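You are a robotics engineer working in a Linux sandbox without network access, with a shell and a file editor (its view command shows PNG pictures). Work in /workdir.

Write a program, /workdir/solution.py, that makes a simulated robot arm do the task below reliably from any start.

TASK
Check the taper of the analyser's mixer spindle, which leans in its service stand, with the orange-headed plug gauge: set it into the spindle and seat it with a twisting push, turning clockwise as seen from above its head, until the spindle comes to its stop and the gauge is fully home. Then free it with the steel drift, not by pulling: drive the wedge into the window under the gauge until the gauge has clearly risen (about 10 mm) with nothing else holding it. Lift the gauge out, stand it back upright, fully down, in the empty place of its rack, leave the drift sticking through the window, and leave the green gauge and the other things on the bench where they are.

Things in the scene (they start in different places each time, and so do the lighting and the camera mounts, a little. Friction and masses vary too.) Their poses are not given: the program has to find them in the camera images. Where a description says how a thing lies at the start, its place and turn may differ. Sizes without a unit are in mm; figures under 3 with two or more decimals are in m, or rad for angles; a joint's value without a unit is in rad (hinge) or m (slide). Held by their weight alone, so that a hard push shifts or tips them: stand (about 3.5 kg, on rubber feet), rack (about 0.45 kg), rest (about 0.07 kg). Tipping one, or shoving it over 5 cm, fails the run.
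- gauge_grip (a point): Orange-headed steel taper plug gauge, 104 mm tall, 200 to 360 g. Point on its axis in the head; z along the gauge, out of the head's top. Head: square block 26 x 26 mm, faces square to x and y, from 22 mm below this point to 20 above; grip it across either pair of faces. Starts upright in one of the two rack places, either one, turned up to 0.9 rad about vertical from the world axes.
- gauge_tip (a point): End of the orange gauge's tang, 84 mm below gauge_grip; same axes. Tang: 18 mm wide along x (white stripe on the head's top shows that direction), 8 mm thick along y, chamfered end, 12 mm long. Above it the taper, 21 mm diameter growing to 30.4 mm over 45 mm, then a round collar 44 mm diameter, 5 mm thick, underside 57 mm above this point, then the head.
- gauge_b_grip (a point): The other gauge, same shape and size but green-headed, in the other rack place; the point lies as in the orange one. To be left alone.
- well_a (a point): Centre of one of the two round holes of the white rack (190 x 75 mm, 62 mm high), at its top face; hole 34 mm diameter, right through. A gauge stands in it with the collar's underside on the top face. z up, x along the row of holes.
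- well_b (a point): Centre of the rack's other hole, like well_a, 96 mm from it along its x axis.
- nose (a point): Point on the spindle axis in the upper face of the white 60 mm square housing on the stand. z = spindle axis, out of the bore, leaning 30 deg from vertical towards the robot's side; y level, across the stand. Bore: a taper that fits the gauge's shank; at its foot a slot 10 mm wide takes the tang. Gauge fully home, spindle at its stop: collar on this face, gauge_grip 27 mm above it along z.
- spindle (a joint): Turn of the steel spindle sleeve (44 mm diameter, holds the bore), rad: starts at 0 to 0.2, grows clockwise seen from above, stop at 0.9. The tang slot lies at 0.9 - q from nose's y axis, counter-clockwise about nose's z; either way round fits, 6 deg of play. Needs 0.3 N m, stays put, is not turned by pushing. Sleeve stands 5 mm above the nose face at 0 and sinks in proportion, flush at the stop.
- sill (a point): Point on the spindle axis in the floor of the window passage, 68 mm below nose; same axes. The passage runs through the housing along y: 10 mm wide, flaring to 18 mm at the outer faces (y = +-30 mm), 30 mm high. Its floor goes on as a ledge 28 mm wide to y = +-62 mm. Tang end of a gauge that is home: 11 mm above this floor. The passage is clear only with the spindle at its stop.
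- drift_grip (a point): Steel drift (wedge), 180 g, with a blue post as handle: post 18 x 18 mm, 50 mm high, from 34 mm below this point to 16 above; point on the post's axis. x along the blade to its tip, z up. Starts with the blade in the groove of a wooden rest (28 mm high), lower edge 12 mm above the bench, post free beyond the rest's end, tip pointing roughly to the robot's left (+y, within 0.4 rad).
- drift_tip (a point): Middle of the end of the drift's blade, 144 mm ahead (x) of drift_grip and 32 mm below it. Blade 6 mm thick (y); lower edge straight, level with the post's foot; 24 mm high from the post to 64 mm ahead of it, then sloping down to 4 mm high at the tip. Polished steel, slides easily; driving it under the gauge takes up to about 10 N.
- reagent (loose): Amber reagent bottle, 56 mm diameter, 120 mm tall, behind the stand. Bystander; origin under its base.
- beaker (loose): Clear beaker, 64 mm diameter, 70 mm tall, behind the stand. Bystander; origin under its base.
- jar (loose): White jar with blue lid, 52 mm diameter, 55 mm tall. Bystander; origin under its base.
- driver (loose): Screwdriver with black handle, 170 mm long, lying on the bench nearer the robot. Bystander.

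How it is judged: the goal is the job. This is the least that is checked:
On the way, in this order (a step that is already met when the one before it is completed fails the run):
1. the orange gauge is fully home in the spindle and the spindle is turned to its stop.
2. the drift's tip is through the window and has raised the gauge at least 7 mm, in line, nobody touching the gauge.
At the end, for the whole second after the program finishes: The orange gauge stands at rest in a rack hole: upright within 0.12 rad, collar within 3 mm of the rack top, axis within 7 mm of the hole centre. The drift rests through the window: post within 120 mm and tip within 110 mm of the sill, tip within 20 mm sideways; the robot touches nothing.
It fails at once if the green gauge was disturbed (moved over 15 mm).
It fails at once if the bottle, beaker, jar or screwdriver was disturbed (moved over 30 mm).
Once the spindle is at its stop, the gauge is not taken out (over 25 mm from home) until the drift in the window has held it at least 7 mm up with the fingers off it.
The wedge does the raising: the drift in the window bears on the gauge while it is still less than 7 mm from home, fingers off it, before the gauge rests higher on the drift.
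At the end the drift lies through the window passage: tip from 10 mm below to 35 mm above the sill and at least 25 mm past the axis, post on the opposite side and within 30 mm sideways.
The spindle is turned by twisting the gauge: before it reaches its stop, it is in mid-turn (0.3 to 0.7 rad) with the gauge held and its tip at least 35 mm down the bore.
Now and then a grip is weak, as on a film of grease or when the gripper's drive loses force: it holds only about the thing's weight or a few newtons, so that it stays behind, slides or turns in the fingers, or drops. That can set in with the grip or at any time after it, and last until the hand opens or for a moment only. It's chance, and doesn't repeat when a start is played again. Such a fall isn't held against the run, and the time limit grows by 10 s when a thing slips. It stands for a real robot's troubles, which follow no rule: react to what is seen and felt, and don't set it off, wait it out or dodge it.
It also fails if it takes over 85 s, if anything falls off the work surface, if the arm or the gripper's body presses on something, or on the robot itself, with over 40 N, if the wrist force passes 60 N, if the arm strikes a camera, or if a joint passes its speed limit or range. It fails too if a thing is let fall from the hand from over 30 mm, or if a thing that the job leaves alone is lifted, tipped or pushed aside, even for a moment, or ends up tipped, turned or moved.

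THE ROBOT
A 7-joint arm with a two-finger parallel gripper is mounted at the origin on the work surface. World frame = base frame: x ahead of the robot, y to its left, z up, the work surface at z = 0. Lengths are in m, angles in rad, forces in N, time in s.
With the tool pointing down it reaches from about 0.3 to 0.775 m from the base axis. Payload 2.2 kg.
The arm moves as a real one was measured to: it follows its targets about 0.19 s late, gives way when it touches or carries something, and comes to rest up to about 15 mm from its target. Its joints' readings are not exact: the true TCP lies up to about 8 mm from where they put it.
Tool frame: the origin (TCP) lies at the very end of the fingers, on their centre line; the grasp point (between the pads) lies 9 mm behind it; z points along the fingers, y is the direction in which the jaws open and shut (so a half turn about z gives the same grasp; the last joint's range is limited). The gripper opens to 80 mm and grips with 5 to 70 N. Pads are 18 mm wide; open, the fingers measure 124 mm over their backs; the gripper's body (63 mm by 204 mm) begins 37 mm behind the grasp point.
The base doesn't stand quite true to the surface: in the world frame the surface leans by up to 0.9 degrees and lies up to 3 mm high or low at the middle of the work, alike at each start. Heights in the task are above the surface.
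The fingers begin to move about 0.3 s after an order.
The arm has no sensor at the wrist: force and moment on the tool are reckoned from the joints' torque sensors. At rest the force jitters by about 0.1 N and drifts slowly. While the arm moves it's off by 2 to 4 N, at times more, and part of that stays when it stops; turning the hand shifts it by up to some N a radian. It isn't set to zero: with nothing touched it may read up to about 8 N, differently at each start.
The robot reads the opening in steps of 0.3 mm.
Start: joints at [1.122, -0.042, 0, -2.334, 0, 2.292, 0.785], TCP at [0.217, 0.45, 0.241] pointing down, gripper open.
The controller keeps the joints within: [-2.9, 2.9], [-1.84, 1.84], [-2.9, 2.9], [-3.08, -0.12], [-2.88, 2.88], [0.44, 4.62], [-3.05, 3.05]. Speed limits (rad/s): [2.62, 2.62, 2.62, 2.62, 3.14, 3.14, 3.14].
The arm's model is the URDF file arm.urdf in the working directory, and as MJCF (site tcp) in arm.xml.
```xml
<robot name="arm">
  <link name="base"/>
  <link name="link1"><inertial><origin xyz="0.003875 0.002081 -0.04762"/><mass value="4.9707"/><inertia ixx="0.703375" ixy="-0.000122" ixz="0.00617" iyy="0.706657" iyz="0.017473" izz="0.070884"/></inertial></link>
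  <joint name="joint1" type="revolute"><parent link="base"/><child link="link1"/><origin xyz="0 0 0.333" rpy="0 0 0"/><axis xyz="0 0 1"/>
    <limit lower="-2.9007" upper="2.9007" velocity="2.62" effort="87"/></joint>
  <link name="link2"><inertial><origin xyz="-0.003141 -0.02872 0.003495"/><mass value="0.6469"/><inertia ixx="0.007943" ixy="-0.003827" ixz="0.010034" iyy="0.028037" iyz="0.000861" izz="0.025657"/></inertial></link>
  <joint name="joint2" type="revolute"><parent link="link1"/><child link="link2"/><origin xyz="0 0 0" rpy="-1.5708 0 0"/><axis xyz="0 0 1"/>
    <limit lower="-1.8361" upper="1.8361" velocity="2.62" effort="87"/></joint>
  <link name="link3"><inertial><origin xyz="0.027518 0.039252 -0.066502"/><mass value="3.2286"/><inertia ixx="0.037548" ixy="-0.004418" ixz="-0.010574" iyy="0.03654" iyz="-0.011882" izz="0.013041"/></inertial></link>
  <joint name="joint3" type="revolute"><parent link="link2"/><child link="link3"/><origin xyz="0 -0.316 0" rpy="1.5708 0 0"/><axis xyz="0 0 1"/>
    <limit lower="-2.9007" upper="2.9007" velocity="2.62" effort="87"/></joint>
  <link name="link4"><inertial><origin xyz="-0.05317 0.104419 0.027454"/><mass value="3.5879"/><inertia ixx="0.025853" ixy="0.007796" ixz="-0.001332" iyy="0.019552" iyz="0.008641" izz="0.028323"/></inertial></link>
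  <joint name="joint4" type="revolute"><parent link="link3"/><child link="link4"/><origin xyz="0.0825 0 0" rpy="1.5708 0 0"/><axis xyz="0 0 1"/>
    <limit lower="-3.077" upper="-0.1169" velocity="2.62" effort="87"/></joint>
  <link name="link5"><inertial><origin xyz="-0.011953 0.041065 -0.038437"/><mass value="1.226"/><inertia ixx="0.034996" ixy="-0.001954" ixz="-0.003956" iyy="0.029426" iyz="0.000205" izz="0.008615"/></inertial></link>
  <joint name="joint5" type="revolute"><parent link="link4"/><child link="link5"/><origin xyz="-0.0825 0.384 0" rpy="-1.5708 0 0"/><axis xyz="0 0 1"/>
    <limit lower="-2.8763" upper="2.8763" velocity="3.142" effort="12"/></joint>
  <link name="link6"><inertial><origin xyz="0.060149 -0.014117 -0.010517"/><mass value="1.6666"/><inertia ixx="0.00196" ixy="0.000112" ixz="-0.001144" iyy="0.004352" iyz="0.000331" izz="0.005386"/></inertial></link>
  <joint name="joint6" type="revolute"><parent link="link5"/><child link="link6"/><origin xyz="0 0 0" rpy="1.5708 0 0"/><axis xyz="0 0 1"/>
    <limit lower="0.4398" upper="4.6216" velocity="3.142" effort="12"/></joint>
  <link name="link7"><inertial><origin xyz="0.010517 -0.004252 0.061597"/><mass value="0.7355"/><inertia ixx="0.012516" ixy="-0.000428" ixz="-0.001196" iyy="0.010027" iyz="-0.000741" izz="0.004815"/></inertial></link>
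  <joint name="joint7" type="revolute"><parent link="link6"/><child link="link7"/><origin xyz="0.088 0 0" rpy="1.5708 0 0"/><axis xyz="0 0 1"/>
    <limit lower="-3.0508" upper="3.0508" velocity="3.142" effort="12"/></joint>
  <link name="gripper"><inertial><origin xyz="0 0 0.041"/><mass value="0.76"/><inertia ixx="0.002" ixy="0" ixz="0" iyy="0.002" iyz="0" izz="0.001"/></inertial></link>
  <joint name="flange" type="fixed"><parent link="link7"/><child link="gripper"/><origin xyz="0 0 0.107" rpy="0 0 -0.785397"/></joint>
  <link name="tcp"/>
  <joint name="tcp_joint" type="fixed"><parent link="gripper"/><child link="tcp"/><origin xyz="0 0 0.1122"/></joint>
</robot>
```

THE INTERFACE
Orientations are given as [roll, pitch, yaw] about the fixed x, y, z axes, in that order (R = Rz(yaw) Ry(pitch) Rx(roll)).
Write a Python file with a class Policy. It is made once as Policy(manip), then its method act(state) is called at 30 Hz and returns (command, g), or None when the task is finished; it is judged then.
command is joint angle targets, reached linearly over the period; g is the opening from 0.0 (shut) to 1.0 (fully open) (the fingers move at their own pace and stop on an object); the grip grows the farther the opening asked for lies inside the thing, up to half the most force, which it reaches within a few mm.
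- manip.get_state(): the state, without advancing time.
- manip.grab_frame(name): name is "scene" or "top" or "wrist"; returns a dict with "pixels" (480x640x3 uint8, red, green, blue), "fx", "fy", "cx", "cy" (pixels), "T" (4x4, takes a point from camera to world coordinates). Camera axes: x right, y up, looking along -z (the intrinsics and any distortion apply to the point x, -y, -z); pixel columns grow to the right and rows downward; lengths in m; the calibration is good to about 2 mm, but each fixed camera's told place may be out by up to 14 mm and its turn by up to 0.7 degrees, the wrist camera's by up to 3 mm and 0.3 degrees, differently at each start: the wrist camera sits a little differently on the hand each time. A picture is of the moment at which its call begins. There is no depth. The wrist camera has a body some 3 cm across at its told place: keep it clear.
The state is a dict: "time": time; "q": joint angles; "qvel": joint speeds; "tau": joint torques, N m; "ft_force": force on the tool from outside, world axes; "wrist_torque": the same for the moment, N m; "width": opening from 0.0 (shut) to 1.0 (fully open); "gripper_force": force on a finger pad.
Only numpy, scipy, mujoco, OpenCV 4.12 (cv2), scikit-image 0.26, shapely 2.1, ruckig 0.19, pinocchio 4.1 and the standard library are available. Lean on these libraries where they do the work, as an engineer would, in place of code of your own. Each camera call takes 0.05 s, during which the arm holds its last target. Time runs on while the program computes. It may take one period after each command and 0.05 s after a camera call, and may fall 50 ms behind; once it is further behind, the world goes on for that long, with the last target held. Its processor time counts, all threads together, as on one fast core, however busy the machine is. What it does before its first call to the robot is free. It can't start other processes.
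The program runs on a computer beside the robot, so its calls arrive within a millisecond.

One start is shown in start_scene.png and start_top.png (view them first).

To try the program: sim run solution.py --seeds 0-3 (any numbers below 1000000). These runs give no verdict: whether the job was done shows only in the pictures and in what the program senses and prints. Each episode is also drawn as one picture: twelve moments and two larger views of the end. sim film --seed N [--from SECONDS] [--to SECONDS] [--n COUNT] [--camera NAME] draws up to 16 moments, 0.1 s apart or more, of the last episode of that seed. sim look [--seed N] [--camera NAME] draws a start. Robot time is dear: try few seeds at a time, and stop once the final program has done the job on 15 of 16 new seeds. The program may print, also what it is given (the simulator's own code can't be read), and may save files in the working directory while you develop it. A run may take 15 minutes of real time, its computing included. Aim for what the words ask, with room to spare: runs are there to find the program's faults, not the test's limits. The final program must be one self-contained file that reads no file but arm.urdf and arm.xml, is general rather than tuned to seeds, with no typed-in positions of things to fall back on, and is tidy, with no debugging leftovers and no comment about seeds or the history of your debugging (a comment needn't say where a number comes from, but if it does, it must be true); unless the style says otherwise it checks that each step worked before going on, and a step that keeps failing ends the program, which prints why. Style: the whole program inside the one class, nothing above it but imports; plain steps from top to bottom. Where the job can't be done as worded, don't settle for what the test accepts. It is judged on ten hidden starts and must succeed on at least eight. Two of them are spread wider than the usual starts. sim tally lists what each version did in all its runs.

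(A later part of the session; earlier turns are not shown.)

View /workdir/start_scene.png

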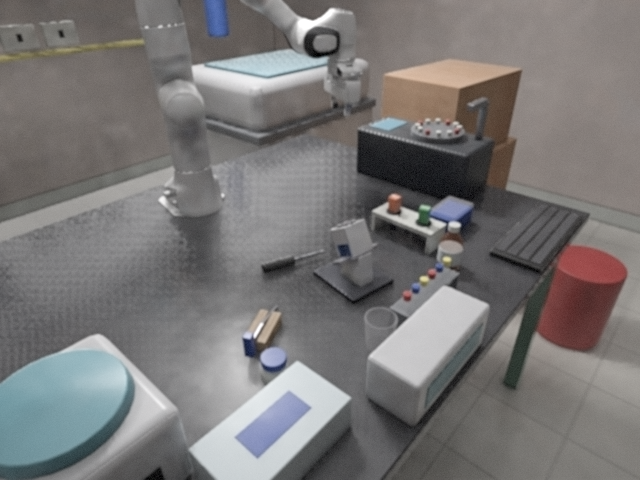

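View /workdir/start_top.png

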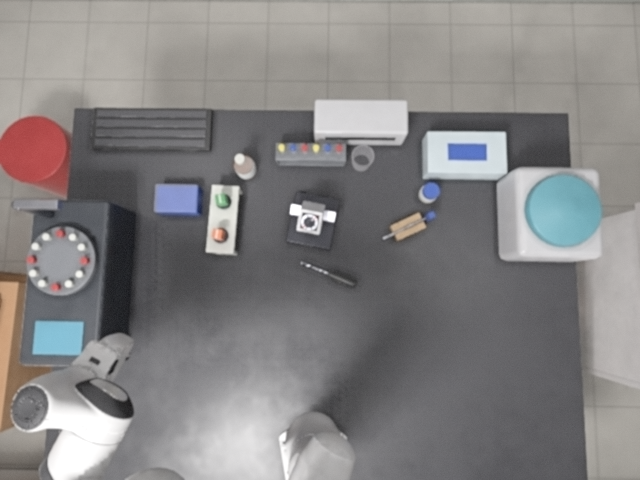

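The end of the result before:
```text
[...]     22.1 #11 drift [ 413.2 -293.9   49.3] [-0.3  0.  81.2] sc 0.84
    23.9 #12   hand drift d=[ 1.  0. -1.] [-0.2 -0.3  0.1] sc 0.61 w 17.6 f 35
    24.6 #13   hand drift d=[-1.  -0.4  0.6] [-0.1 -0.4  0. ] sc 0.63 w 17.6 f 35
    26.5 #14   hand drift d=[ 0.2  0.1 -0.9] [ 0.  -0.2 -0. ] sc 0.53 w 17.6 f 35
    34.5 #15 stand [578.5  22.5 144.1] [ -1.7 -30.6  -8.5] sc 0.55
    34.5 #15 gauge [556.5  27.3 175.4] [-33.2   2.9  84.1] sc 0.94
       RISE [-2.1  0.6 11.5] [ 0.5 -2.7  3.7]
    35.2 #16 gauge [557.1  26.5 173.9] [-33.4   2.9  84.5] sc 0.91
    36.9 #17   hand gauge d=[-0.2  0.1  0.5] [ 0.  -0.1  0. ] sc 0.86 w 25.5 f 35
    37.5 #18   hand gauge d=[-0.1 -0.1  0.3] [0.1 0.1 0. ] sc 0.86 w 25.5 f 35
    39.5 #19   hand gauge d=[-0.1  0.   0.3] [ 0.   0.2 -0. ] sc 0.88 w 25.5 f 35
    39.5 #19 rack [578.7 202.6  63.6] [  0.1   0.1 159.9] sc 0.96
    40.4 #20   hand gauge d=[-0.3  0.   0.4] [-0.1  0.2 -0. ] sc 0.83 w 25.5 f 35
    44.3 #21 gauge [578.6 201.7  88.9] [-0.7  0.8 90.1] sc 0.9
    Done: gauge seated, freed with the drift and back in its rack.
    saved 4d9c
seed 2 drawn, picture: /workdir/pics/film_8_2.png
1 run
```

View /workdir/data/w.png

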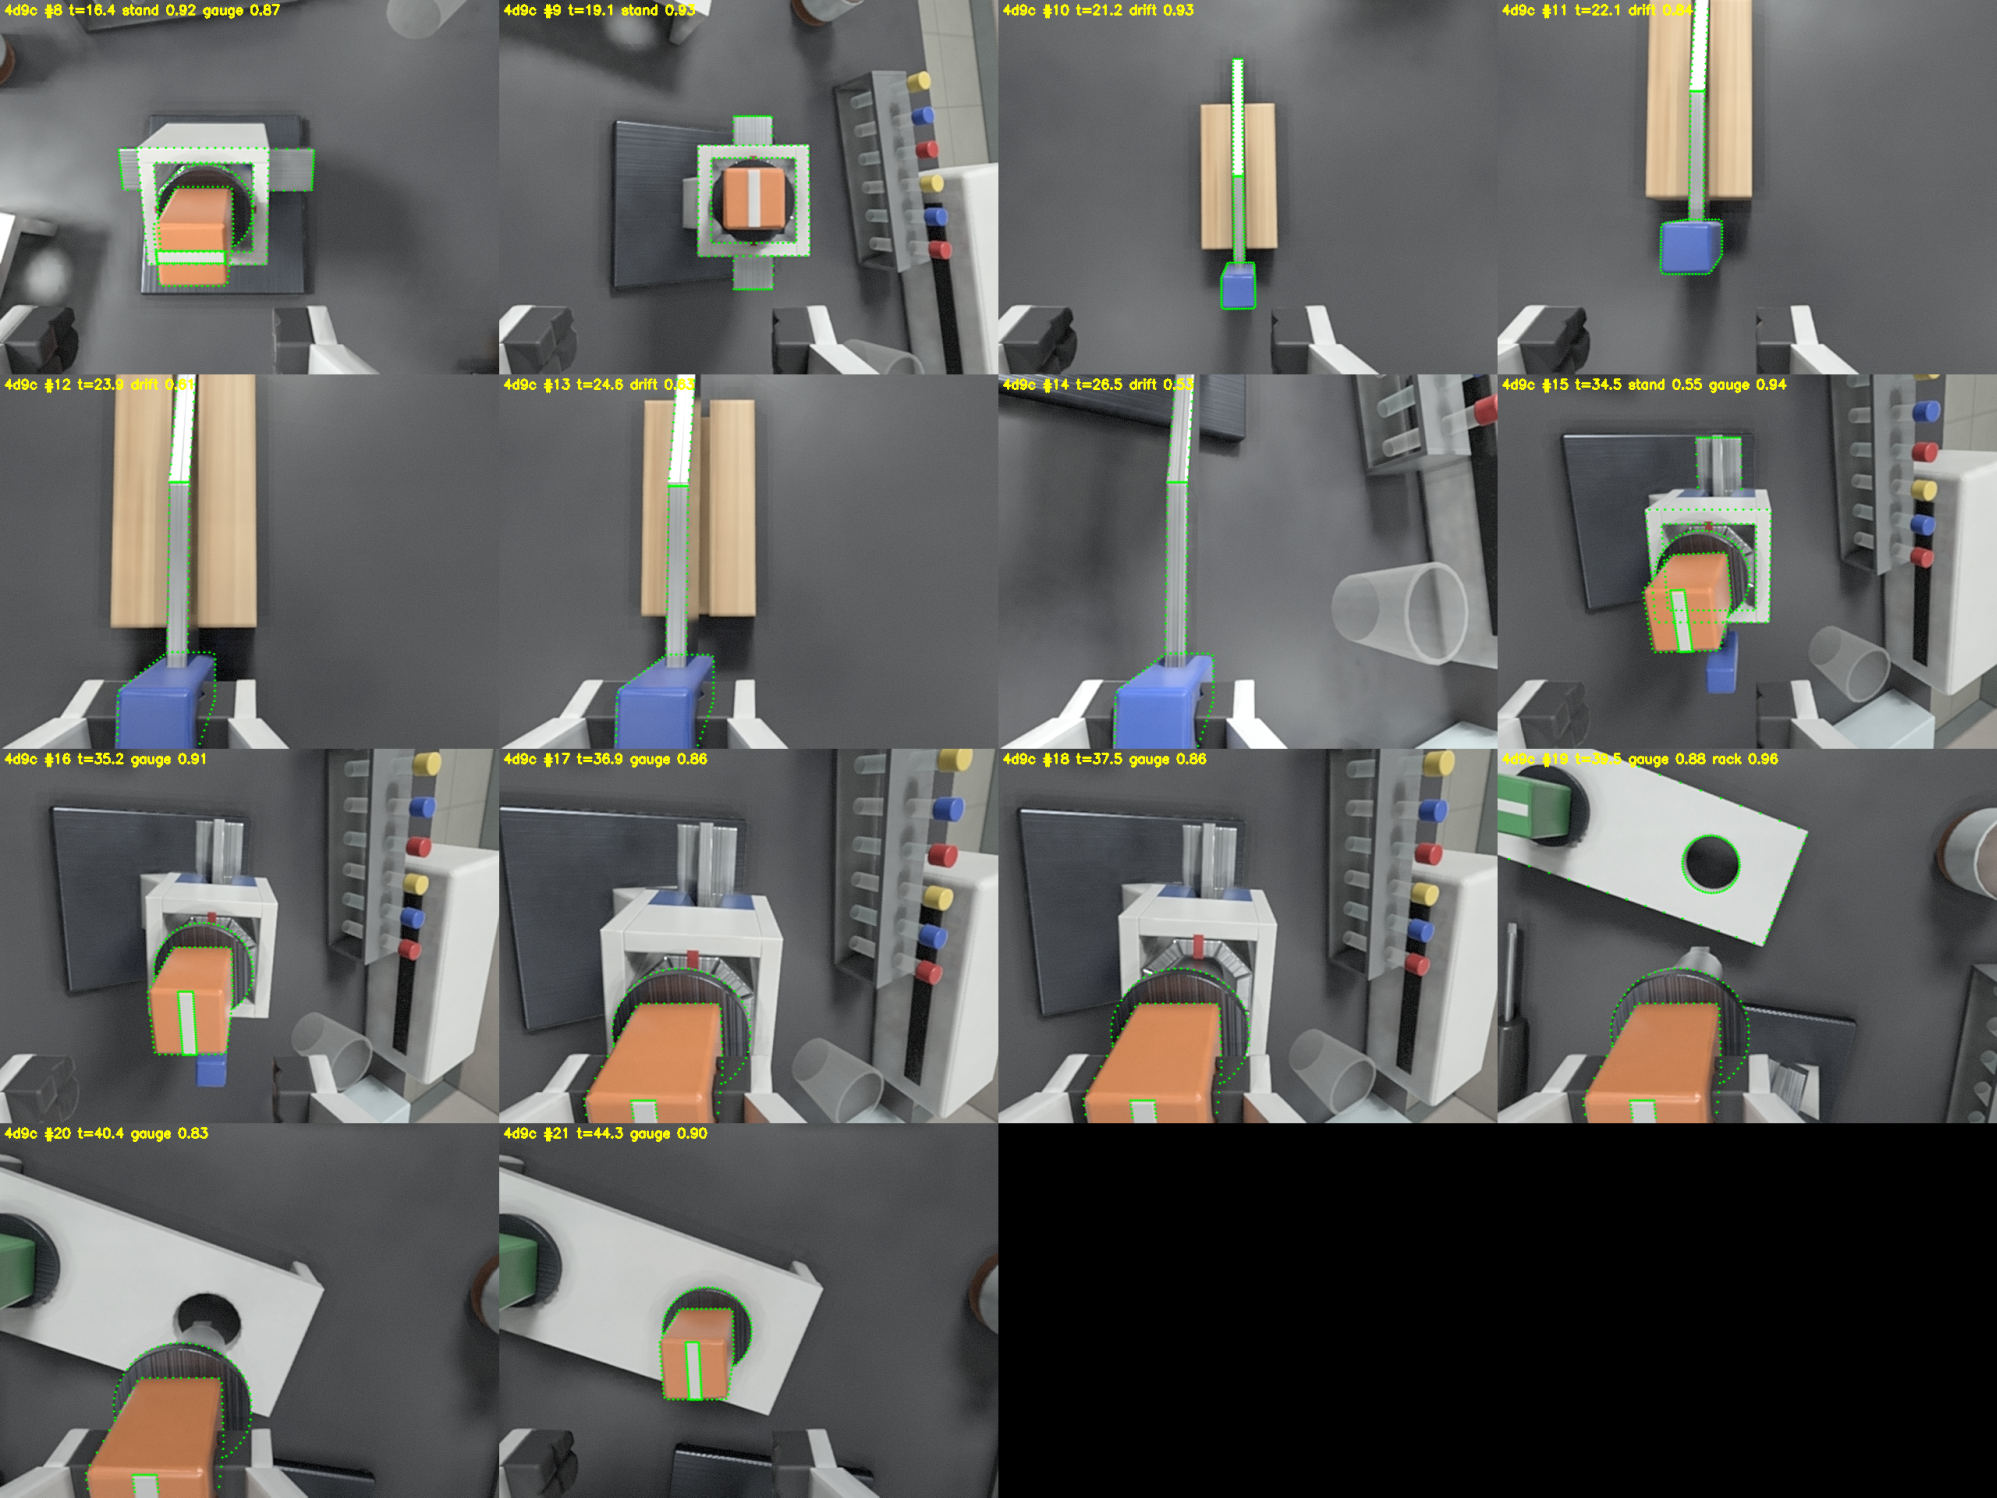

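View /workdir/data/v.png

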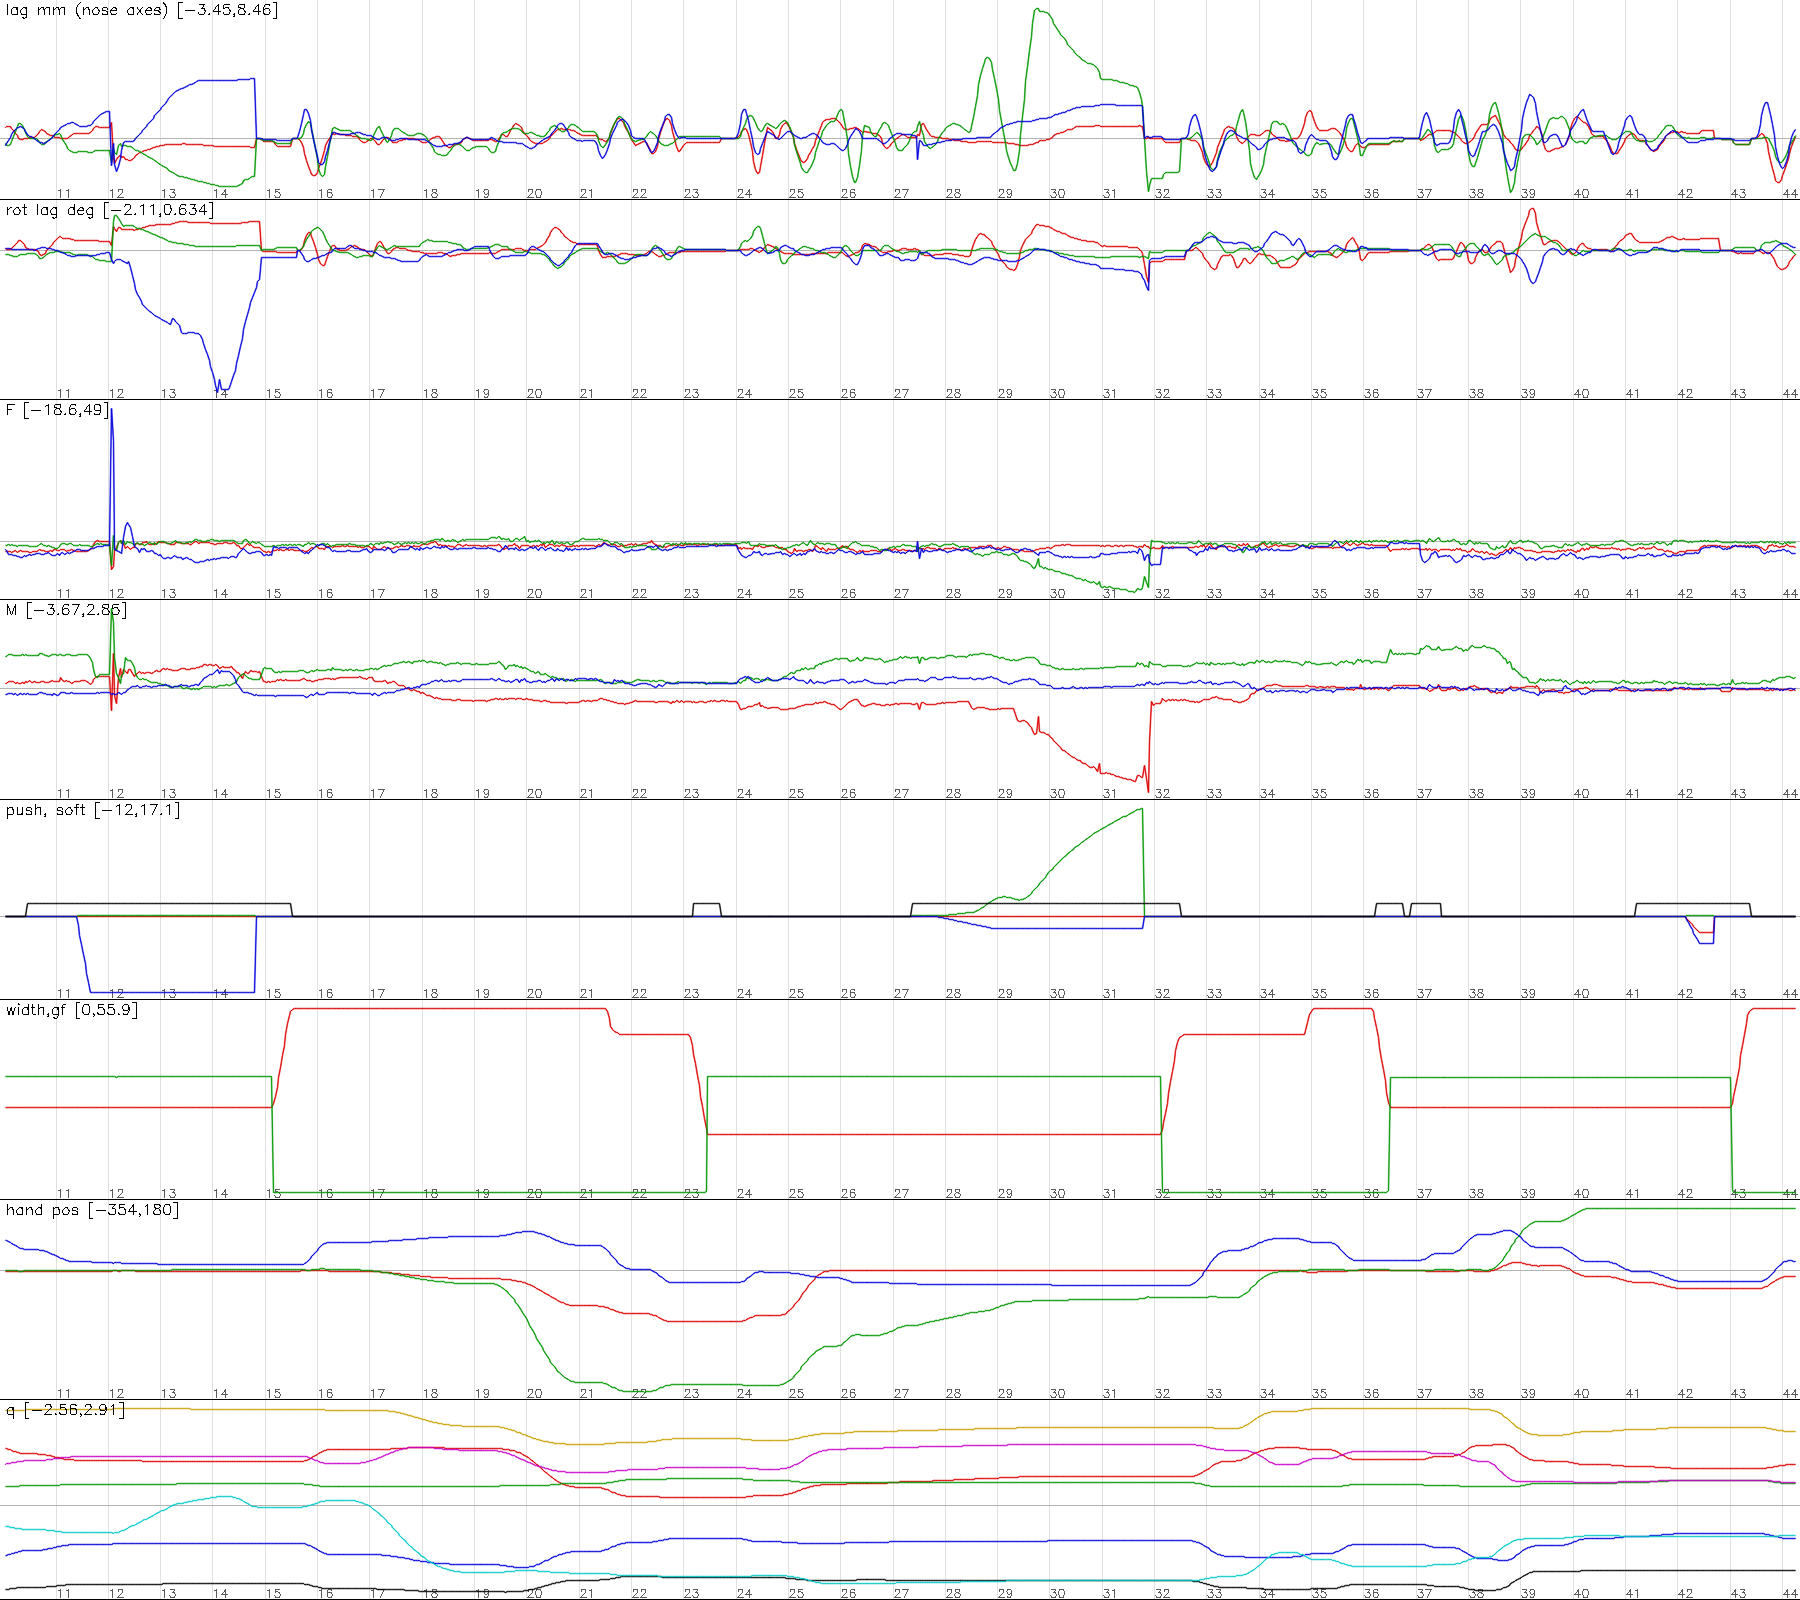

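```bash
cd /workdir; cat > dev/dw.py <<'E'
import sys,pickle,numpy as np
from scipy.spatial.transform import Rotation as Ro
np.set_printoptions(suppress=True)
log,fr=pickle.load(open(f'data/run_{sys.argv[1]}.pkl','rb'))
for x in log[::3]:
    if float(sys.argv[2])<x['time']<float(sys.argv[3]):
        G=np.linalg.inv(x['stand'])@x['hand']@x['inh'];R=x['stand'][:3,:3]
        print(f"{x['time']:.2f} tip {np.round((G@[.144,0,-.034,1])[:3]*1e3+[0,0,68],1)} foot {np.round((G@[0,0,-.034,1])[:3]*1e3+[0,0,68],1)} F {np.round(x['ft_force']@R,1)} M {np.round(x['wrist_torque']@R,2)} push {x['push']@R[:,1]:.1f}")
E
python3 dev/dw.py 4d9c 26.5 32.6; sim film --seed 2 --from 28 --to 33 --n 12 --camera wrist;  sim film --seed 2 --from 29 --to 31.5 --n 2 --camera scene
```

View /workdir/pics/part_1_2.png

View /workdir/pics/part_2_2.png

```text
26.61 tip [ -0.3 -45.3   5.8] foot [  -0.4 -189.3    6. ] F [-3.5 -1.9 -4.7] M [-0.55  1.06  0.19] push 0.0
26.71 tip [ -0.3 -44.5   5.9] foot [  -0.3 -188.5    6. ] F [-3.7 -2.8 -4.5] M [-0.57  1.04  0.15] push 0.0
26.81 tip [  0.1 -42.2   5.9] foot [   0.3 -186.2    5.8] F [-3.4 -3.1 -3.4] M [-0.59  0.99  0.16] push 0.0
26.91 tip [  0.5 -37.1   5. ] foot [   0.6 -181.1    5. ] F [-2.8 -2.9 -3.4] M [-0.58  0.97  0.16] push 0.0
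27.01 tip [ -0.1 -30.    3.8] foot [   0.2 -174.     3.8] F [-3.  -2.  -3.9] M [-0.56  1.02  0.21] push 0.0
27.11 tip [ -0.3 -23.    2.8] foot [  -0.1 -167.     2.8] F [-3.4 -1.8 -3.9] M [-0.58  1.07  0.29] push 0.0
27.21 tip [ -0.7 -18.1   2.2] foot [  -0.3 -162.1    2.2] F [-2.8 -1.2 -4.1] M [-0.52  1.08  0.28] push 0.0
27.31 tip [ -0.4 -15.7   1.8] foot [  -0.1 -159.7    1.9] F [-3.2 -1.5 -3.5] M [-0.53  1.09  0.31] push 0.0
27.41 tip [ -0.5 -15.5   1.8] foot [  -0.1 -159.5    1.8] F [-3.3 -1.9 -3.5] M [-0.57  1.08  0.29] push 0.0
27.51 tip [ -0.3 -14.2   0.1] foot [  -0.2 -158.2    0.1] F [-2.2 -2.2 -6.3] M [-0.73  0.89  0.27] push 0.1
27.61 tip [-0.9 -9.4  0.6] foot [  -0.9 -153.4    0.5] F [-2.9 -1.7 -3.4] M [-0.54  1.01  0.23] push 0.2
27.71 tip [-0.4 -5.5  0.6] foot [  -0.2 -149.5    0.4] F [-2.5 -1.1 -3.6] M [-0.56  1.1   0.37] push 0.1
27.81 tip [-0.4 -2.2  0.5] foot [  -0.1 -146.2    0.3] F [-2.6 -1.3 -3.5] M [-0.55  1.09  0.37] push 0.0
27.91 tip [-0.4  0.7  0.4] foot [  -0.1 -143.3    0.2] F [-2.6 -1.8 -2.9] M [-0.52  1.08  0.33] push 0.0
28.01 tip [-0.3  3.7  0.3] foot [  -0.  -140.3    0.1] F [-2.5 -1.3 -3.7] M [-0.5   1.15  0.37] push 0.1
28.11 tip [-0.3  7.   0.2] foot [   0.1 -137.     0.1] F [-2.5 -1.3 -3.6] M [-0.49  1.16  0.38] push 0.2
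28.21 tip [-0.2 10.5  0.2] foot [   0.1 -133.5    0.1] F [-2.5 -1.4 -2.9] M [-0.51  1.11  0.39] push 0.3
28.31 tip [-0.3 14.1  0.2] foot [   0.2 -129.9    0. ] F [-3.2 -1.9 -3.3] M [-0.45  1.14  0.33] push 0.4
28.41 tip [-0.3 17.9  0.2] foot [   0.2 -126.1    0. ] F [-2.8 -1.8 -2.8] M [-0.46  1.1   0.34] push 0.5
28.51 tip [-0.3 21.1 -0. ] foot [   0.3 -122.9   -0. ] F [-2.4 -3.7 -3.6] M [-0.69  1.18  0.34] push 0.6
28.61 tip [-0.2 22.4 -0.6] foot [   0.2 -121.6   -0. ] F [-2.5 -4.4 -2.7] M [-0.68  1.19  0.34] push 0.8
28.71 tip [-0.1 24.2 -0.6] foot [   0.2 -119.8   -0. ] F [-1.9 -5.4 -2.7] M [-0.66  1.24  0.33] push 1.3
28.81 tip [-0.1 27.  -0.5] foot [   0.2 -117.    -0. ] F [-1.4 -4.9 -2.3] M [-0.73  1.22  0.38] push 1.9
28.91 tip [-0.1 31.3 -0.5] foot [   0.2 -112.7   -0.2] F [-2.3 -3.9 -2.1] M [-0.75  1.15  0.39] push 2.5
29.01 tip [-0.1 36.9 -0.4] foot [   0.2 -107.1   -0.5] F [-2.4 -4.  -2.9] M [-0.72  1.11  0.31] push 2.9
29.11 tip [-0.1 42.6 -0.3] foot [   0.2 -101.4   -0.8] F [-2.  -4.7 -3.4] M [-0.71  1.08  0.21] push 3.0
29.21 tip [-0.1 47.7 -0.3] foot [  0.3 -96.3  -1. ] F [-2.3 -5.  -3.1] M [-0.7   1.02  0.15] push 2.9
29.31 tip [-0.1 52.  -0.3] foot [  0.3 -92.   -1. ] F [-3.  -4.3 -3.4] M [-0.72  1.01  0.19] push 2.7
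29.41 tip [ 0.1 54.2 -0.9] foot [  0.4 -89.8  -1.1] F [-3.4 -6.6 -3.8] M [-1.19  1.04  0.26] push 2.5
29.51 tip [ 0.2 54.2 -1.4] foot [  0.4 -89.8  -1.1] F [-3.6 -7.5 -2.7] M [-1.15  1.07  0.3 ] push 2.7
29.61 tip [ 0.3 54.6 -1.6] foot [  0.4 -89.4  -1.1] F [-3.6 -8.3 -3.1] M [-1.31  1.1   0.33] push 3.3
29.71 tip [ 0.3 55.4 -2. ] foot [  0.3 -88.6  -1.2] F [ -3.5 -10.1  -3.9] M [-1.62  1.1   0.29] push 4.1
29.81 tip [ 0.1 55.6 -2.2] foot [  0.1 -88.4  -1.3] F [-2.6 -9.3 -4. ] M [-1.54  0.89  0.14] push 5.2
29.91 tip [ 0.1 55.6 -2.2] foot [  0.1 -88.4  -1.3] F [-2.5 -9.7 -4. ] M [-1.59  0.85  0.13] push 6.1
30.01 tip [-0.1 55.9 -2.2] foot [ -0.  -88.1  -1.3] F [ -2.5 -10.2  -4. ] M [-1.73  0.82  0.1 ] push 7.1
30.11 tip [-0.4 56.6 -2.3] foot [ -0.3 -87.4  -1.5] F [ -1.6 -11.   -5.1] M [-1.91  0.71 -0.01] push 8.0
30.21 tip [-0.6 57.1 -2.3] foot [ -0.4 -86.9  -1.6] F [ -1.4 -11.4  -5.5] M [-2.09  0.69 -0.01] push 8.8
30.31 tip [-0.8 57.6 -2.3] foot [ -0.6 -86.4  -1.7] F [ -1.3 -12.4  -5.8] M [-2.26  0.66 -0.02] push 9.6
30.41 tip [-1.  58.1 -2.4] foot [ -0.7 -85.9  -1.9] F [ -1.4 -12.6  -5.6] M [-2.4   0.67  0.01] push 10.3
30.51 tip [-1.2 58.5 -2.4] foot [ -0.8 -85.5  -2. ] F [ -1.6 -13.5  -5.8] M [-2.51  0.69 -0.02] push 11.0
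30.61 tip [-1.3 58.8 -2.4] foot [ -0.8 -85.2  -2. ] F [ -1.6 -14.   -5.7] M [-2.61  0.7   0.  ] push 11.6
30.71 tip [-1.4 59.  -2.4] foot [ -0.9 -85.   -2.1] F [ -1.6 -14.7  -5.7] M [-2.74  0.7  -0.  ] push 12.2
30.81 tip [-1.4 59.1 -2.4] foot [ -0.9 -84.9  -2.1] F [ -1.6 -15.2  -5.8] M [-2.81  0.73  0.01] push 12.8
30.91 tip [-1.4 59.4 -2.4] foot [ -0.9 -84.6  -2.1] F [ -1.6 -16.   -5.4] M [-2.92  0.72  0.01] push 13.4
31.01 tip [-1.5 60.1 -2.3] foot [ -0.8 -83.9  -2.2] F [ -1.5 -16.8  -4.6] M [-3.02  0.7   0.02] push 13.8
31.11 tip [-1.5 60.1 -2.3] foot [ -0.8 -83.9  -2.2] F [ -1.5 -16.8  -4.8] M [-3.01  0.74  0.04] push 14.3
31.21 tip [-1.5 60.2 -2.3] foot [ -0.8 -83.8  -2.2] F [ -1.8 -17.3  -4.5] M [-3.06  0.76  0.06] push 14.8
31.31 tip [-1.5 60.3 -2.3] foot [ -0.8 -83.7  -2.2] F [ -1.8 -17.4  -4.1] M [-3.1   0.79  0.07] push 15.2
31.41 tip [-1.6 60.4 -2.3] foot [ -0.8 -83.6  -2.2] F [ -1.7 -17.8  -4. ] M [-3.18  0.77  0.06] push 15.6
31.51 tip [-1.6 60.5 -2.3] foot [ -0.8 -83.5  -2.2] F [ -1.6 -18.3  -3.7] M [-3.24  0.78  0.06] push 16.1
31.61 tip [-1.6 60.6 -2.3] foot [ -0.8 -83.4  -2.2] F [ -1.8 -18.6  -3.6] M [-3.29  0.79  0.06] push 16.5
31.71 tip [-1.7 61.  -2.2] foot [ -0.9 -83.   -2.2] F [ -1.9 -17.8  -2.6] M [-3.08  0.84  0.08] push 16.9
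31.81 tip [-1.9 63.3 -1.5] foot [ -0.8 -80.7  -2. ] F [ -1.3 -13.1  -7. ] M [-2.73  0.77  0.09] push 0.0
31.91 tip [-2.2 66.5 -1.1] foot [ -0.8 -77.5  -2.1] F [-2.8 -6.7 -7.6] M [-1.87  0.97  0.22] push 0.0
32.01 tip [-2.2 66.  -1.2] foot [ -0.8 -78.   -2.2] F [-2.5  0.1 -8.6] M [-0.53  0.85  0.16] push 0.0
32.11 tip [-2.2 66.  -1.2] foot [ -0.8 -78.   -2.1] F [-2.4 -0.2 -8.5] M [-0.55  0.85  0.16] push 0.0
32.21 tip [-1.9 65.6 -1.1] foot [ -0.5 -78.4  -2. ] F [-2.1 -0.9 -2.2] M [-0.45  0.79  0.19] push 0.0
32.31 tip [-1.9 65.6 -1.1] foot [ -0.5 -78.4  -2. ] F [-2.2 -0.8 -2.4] M [-0.44  0.82  0.2 ] push 0.0
32.41 tip [-1.9 65.6 -1.1] foot [ -0.5 -78.4  -2. ] F [-2.3 -0.8 -2.3] M [-0.4   0.82  0.2 ] push 0.0
32.51 tip [-1.9 65.6 -1.1] foot [ -0.5 -78.4  -2. ] F [-2.4 -0.7 -2.4] M [-0.39  0.8   0.18] push 0.0
picture: /workdir/pics/part_1_2.png
picture: /workdir/pics/part_2_2.png
```

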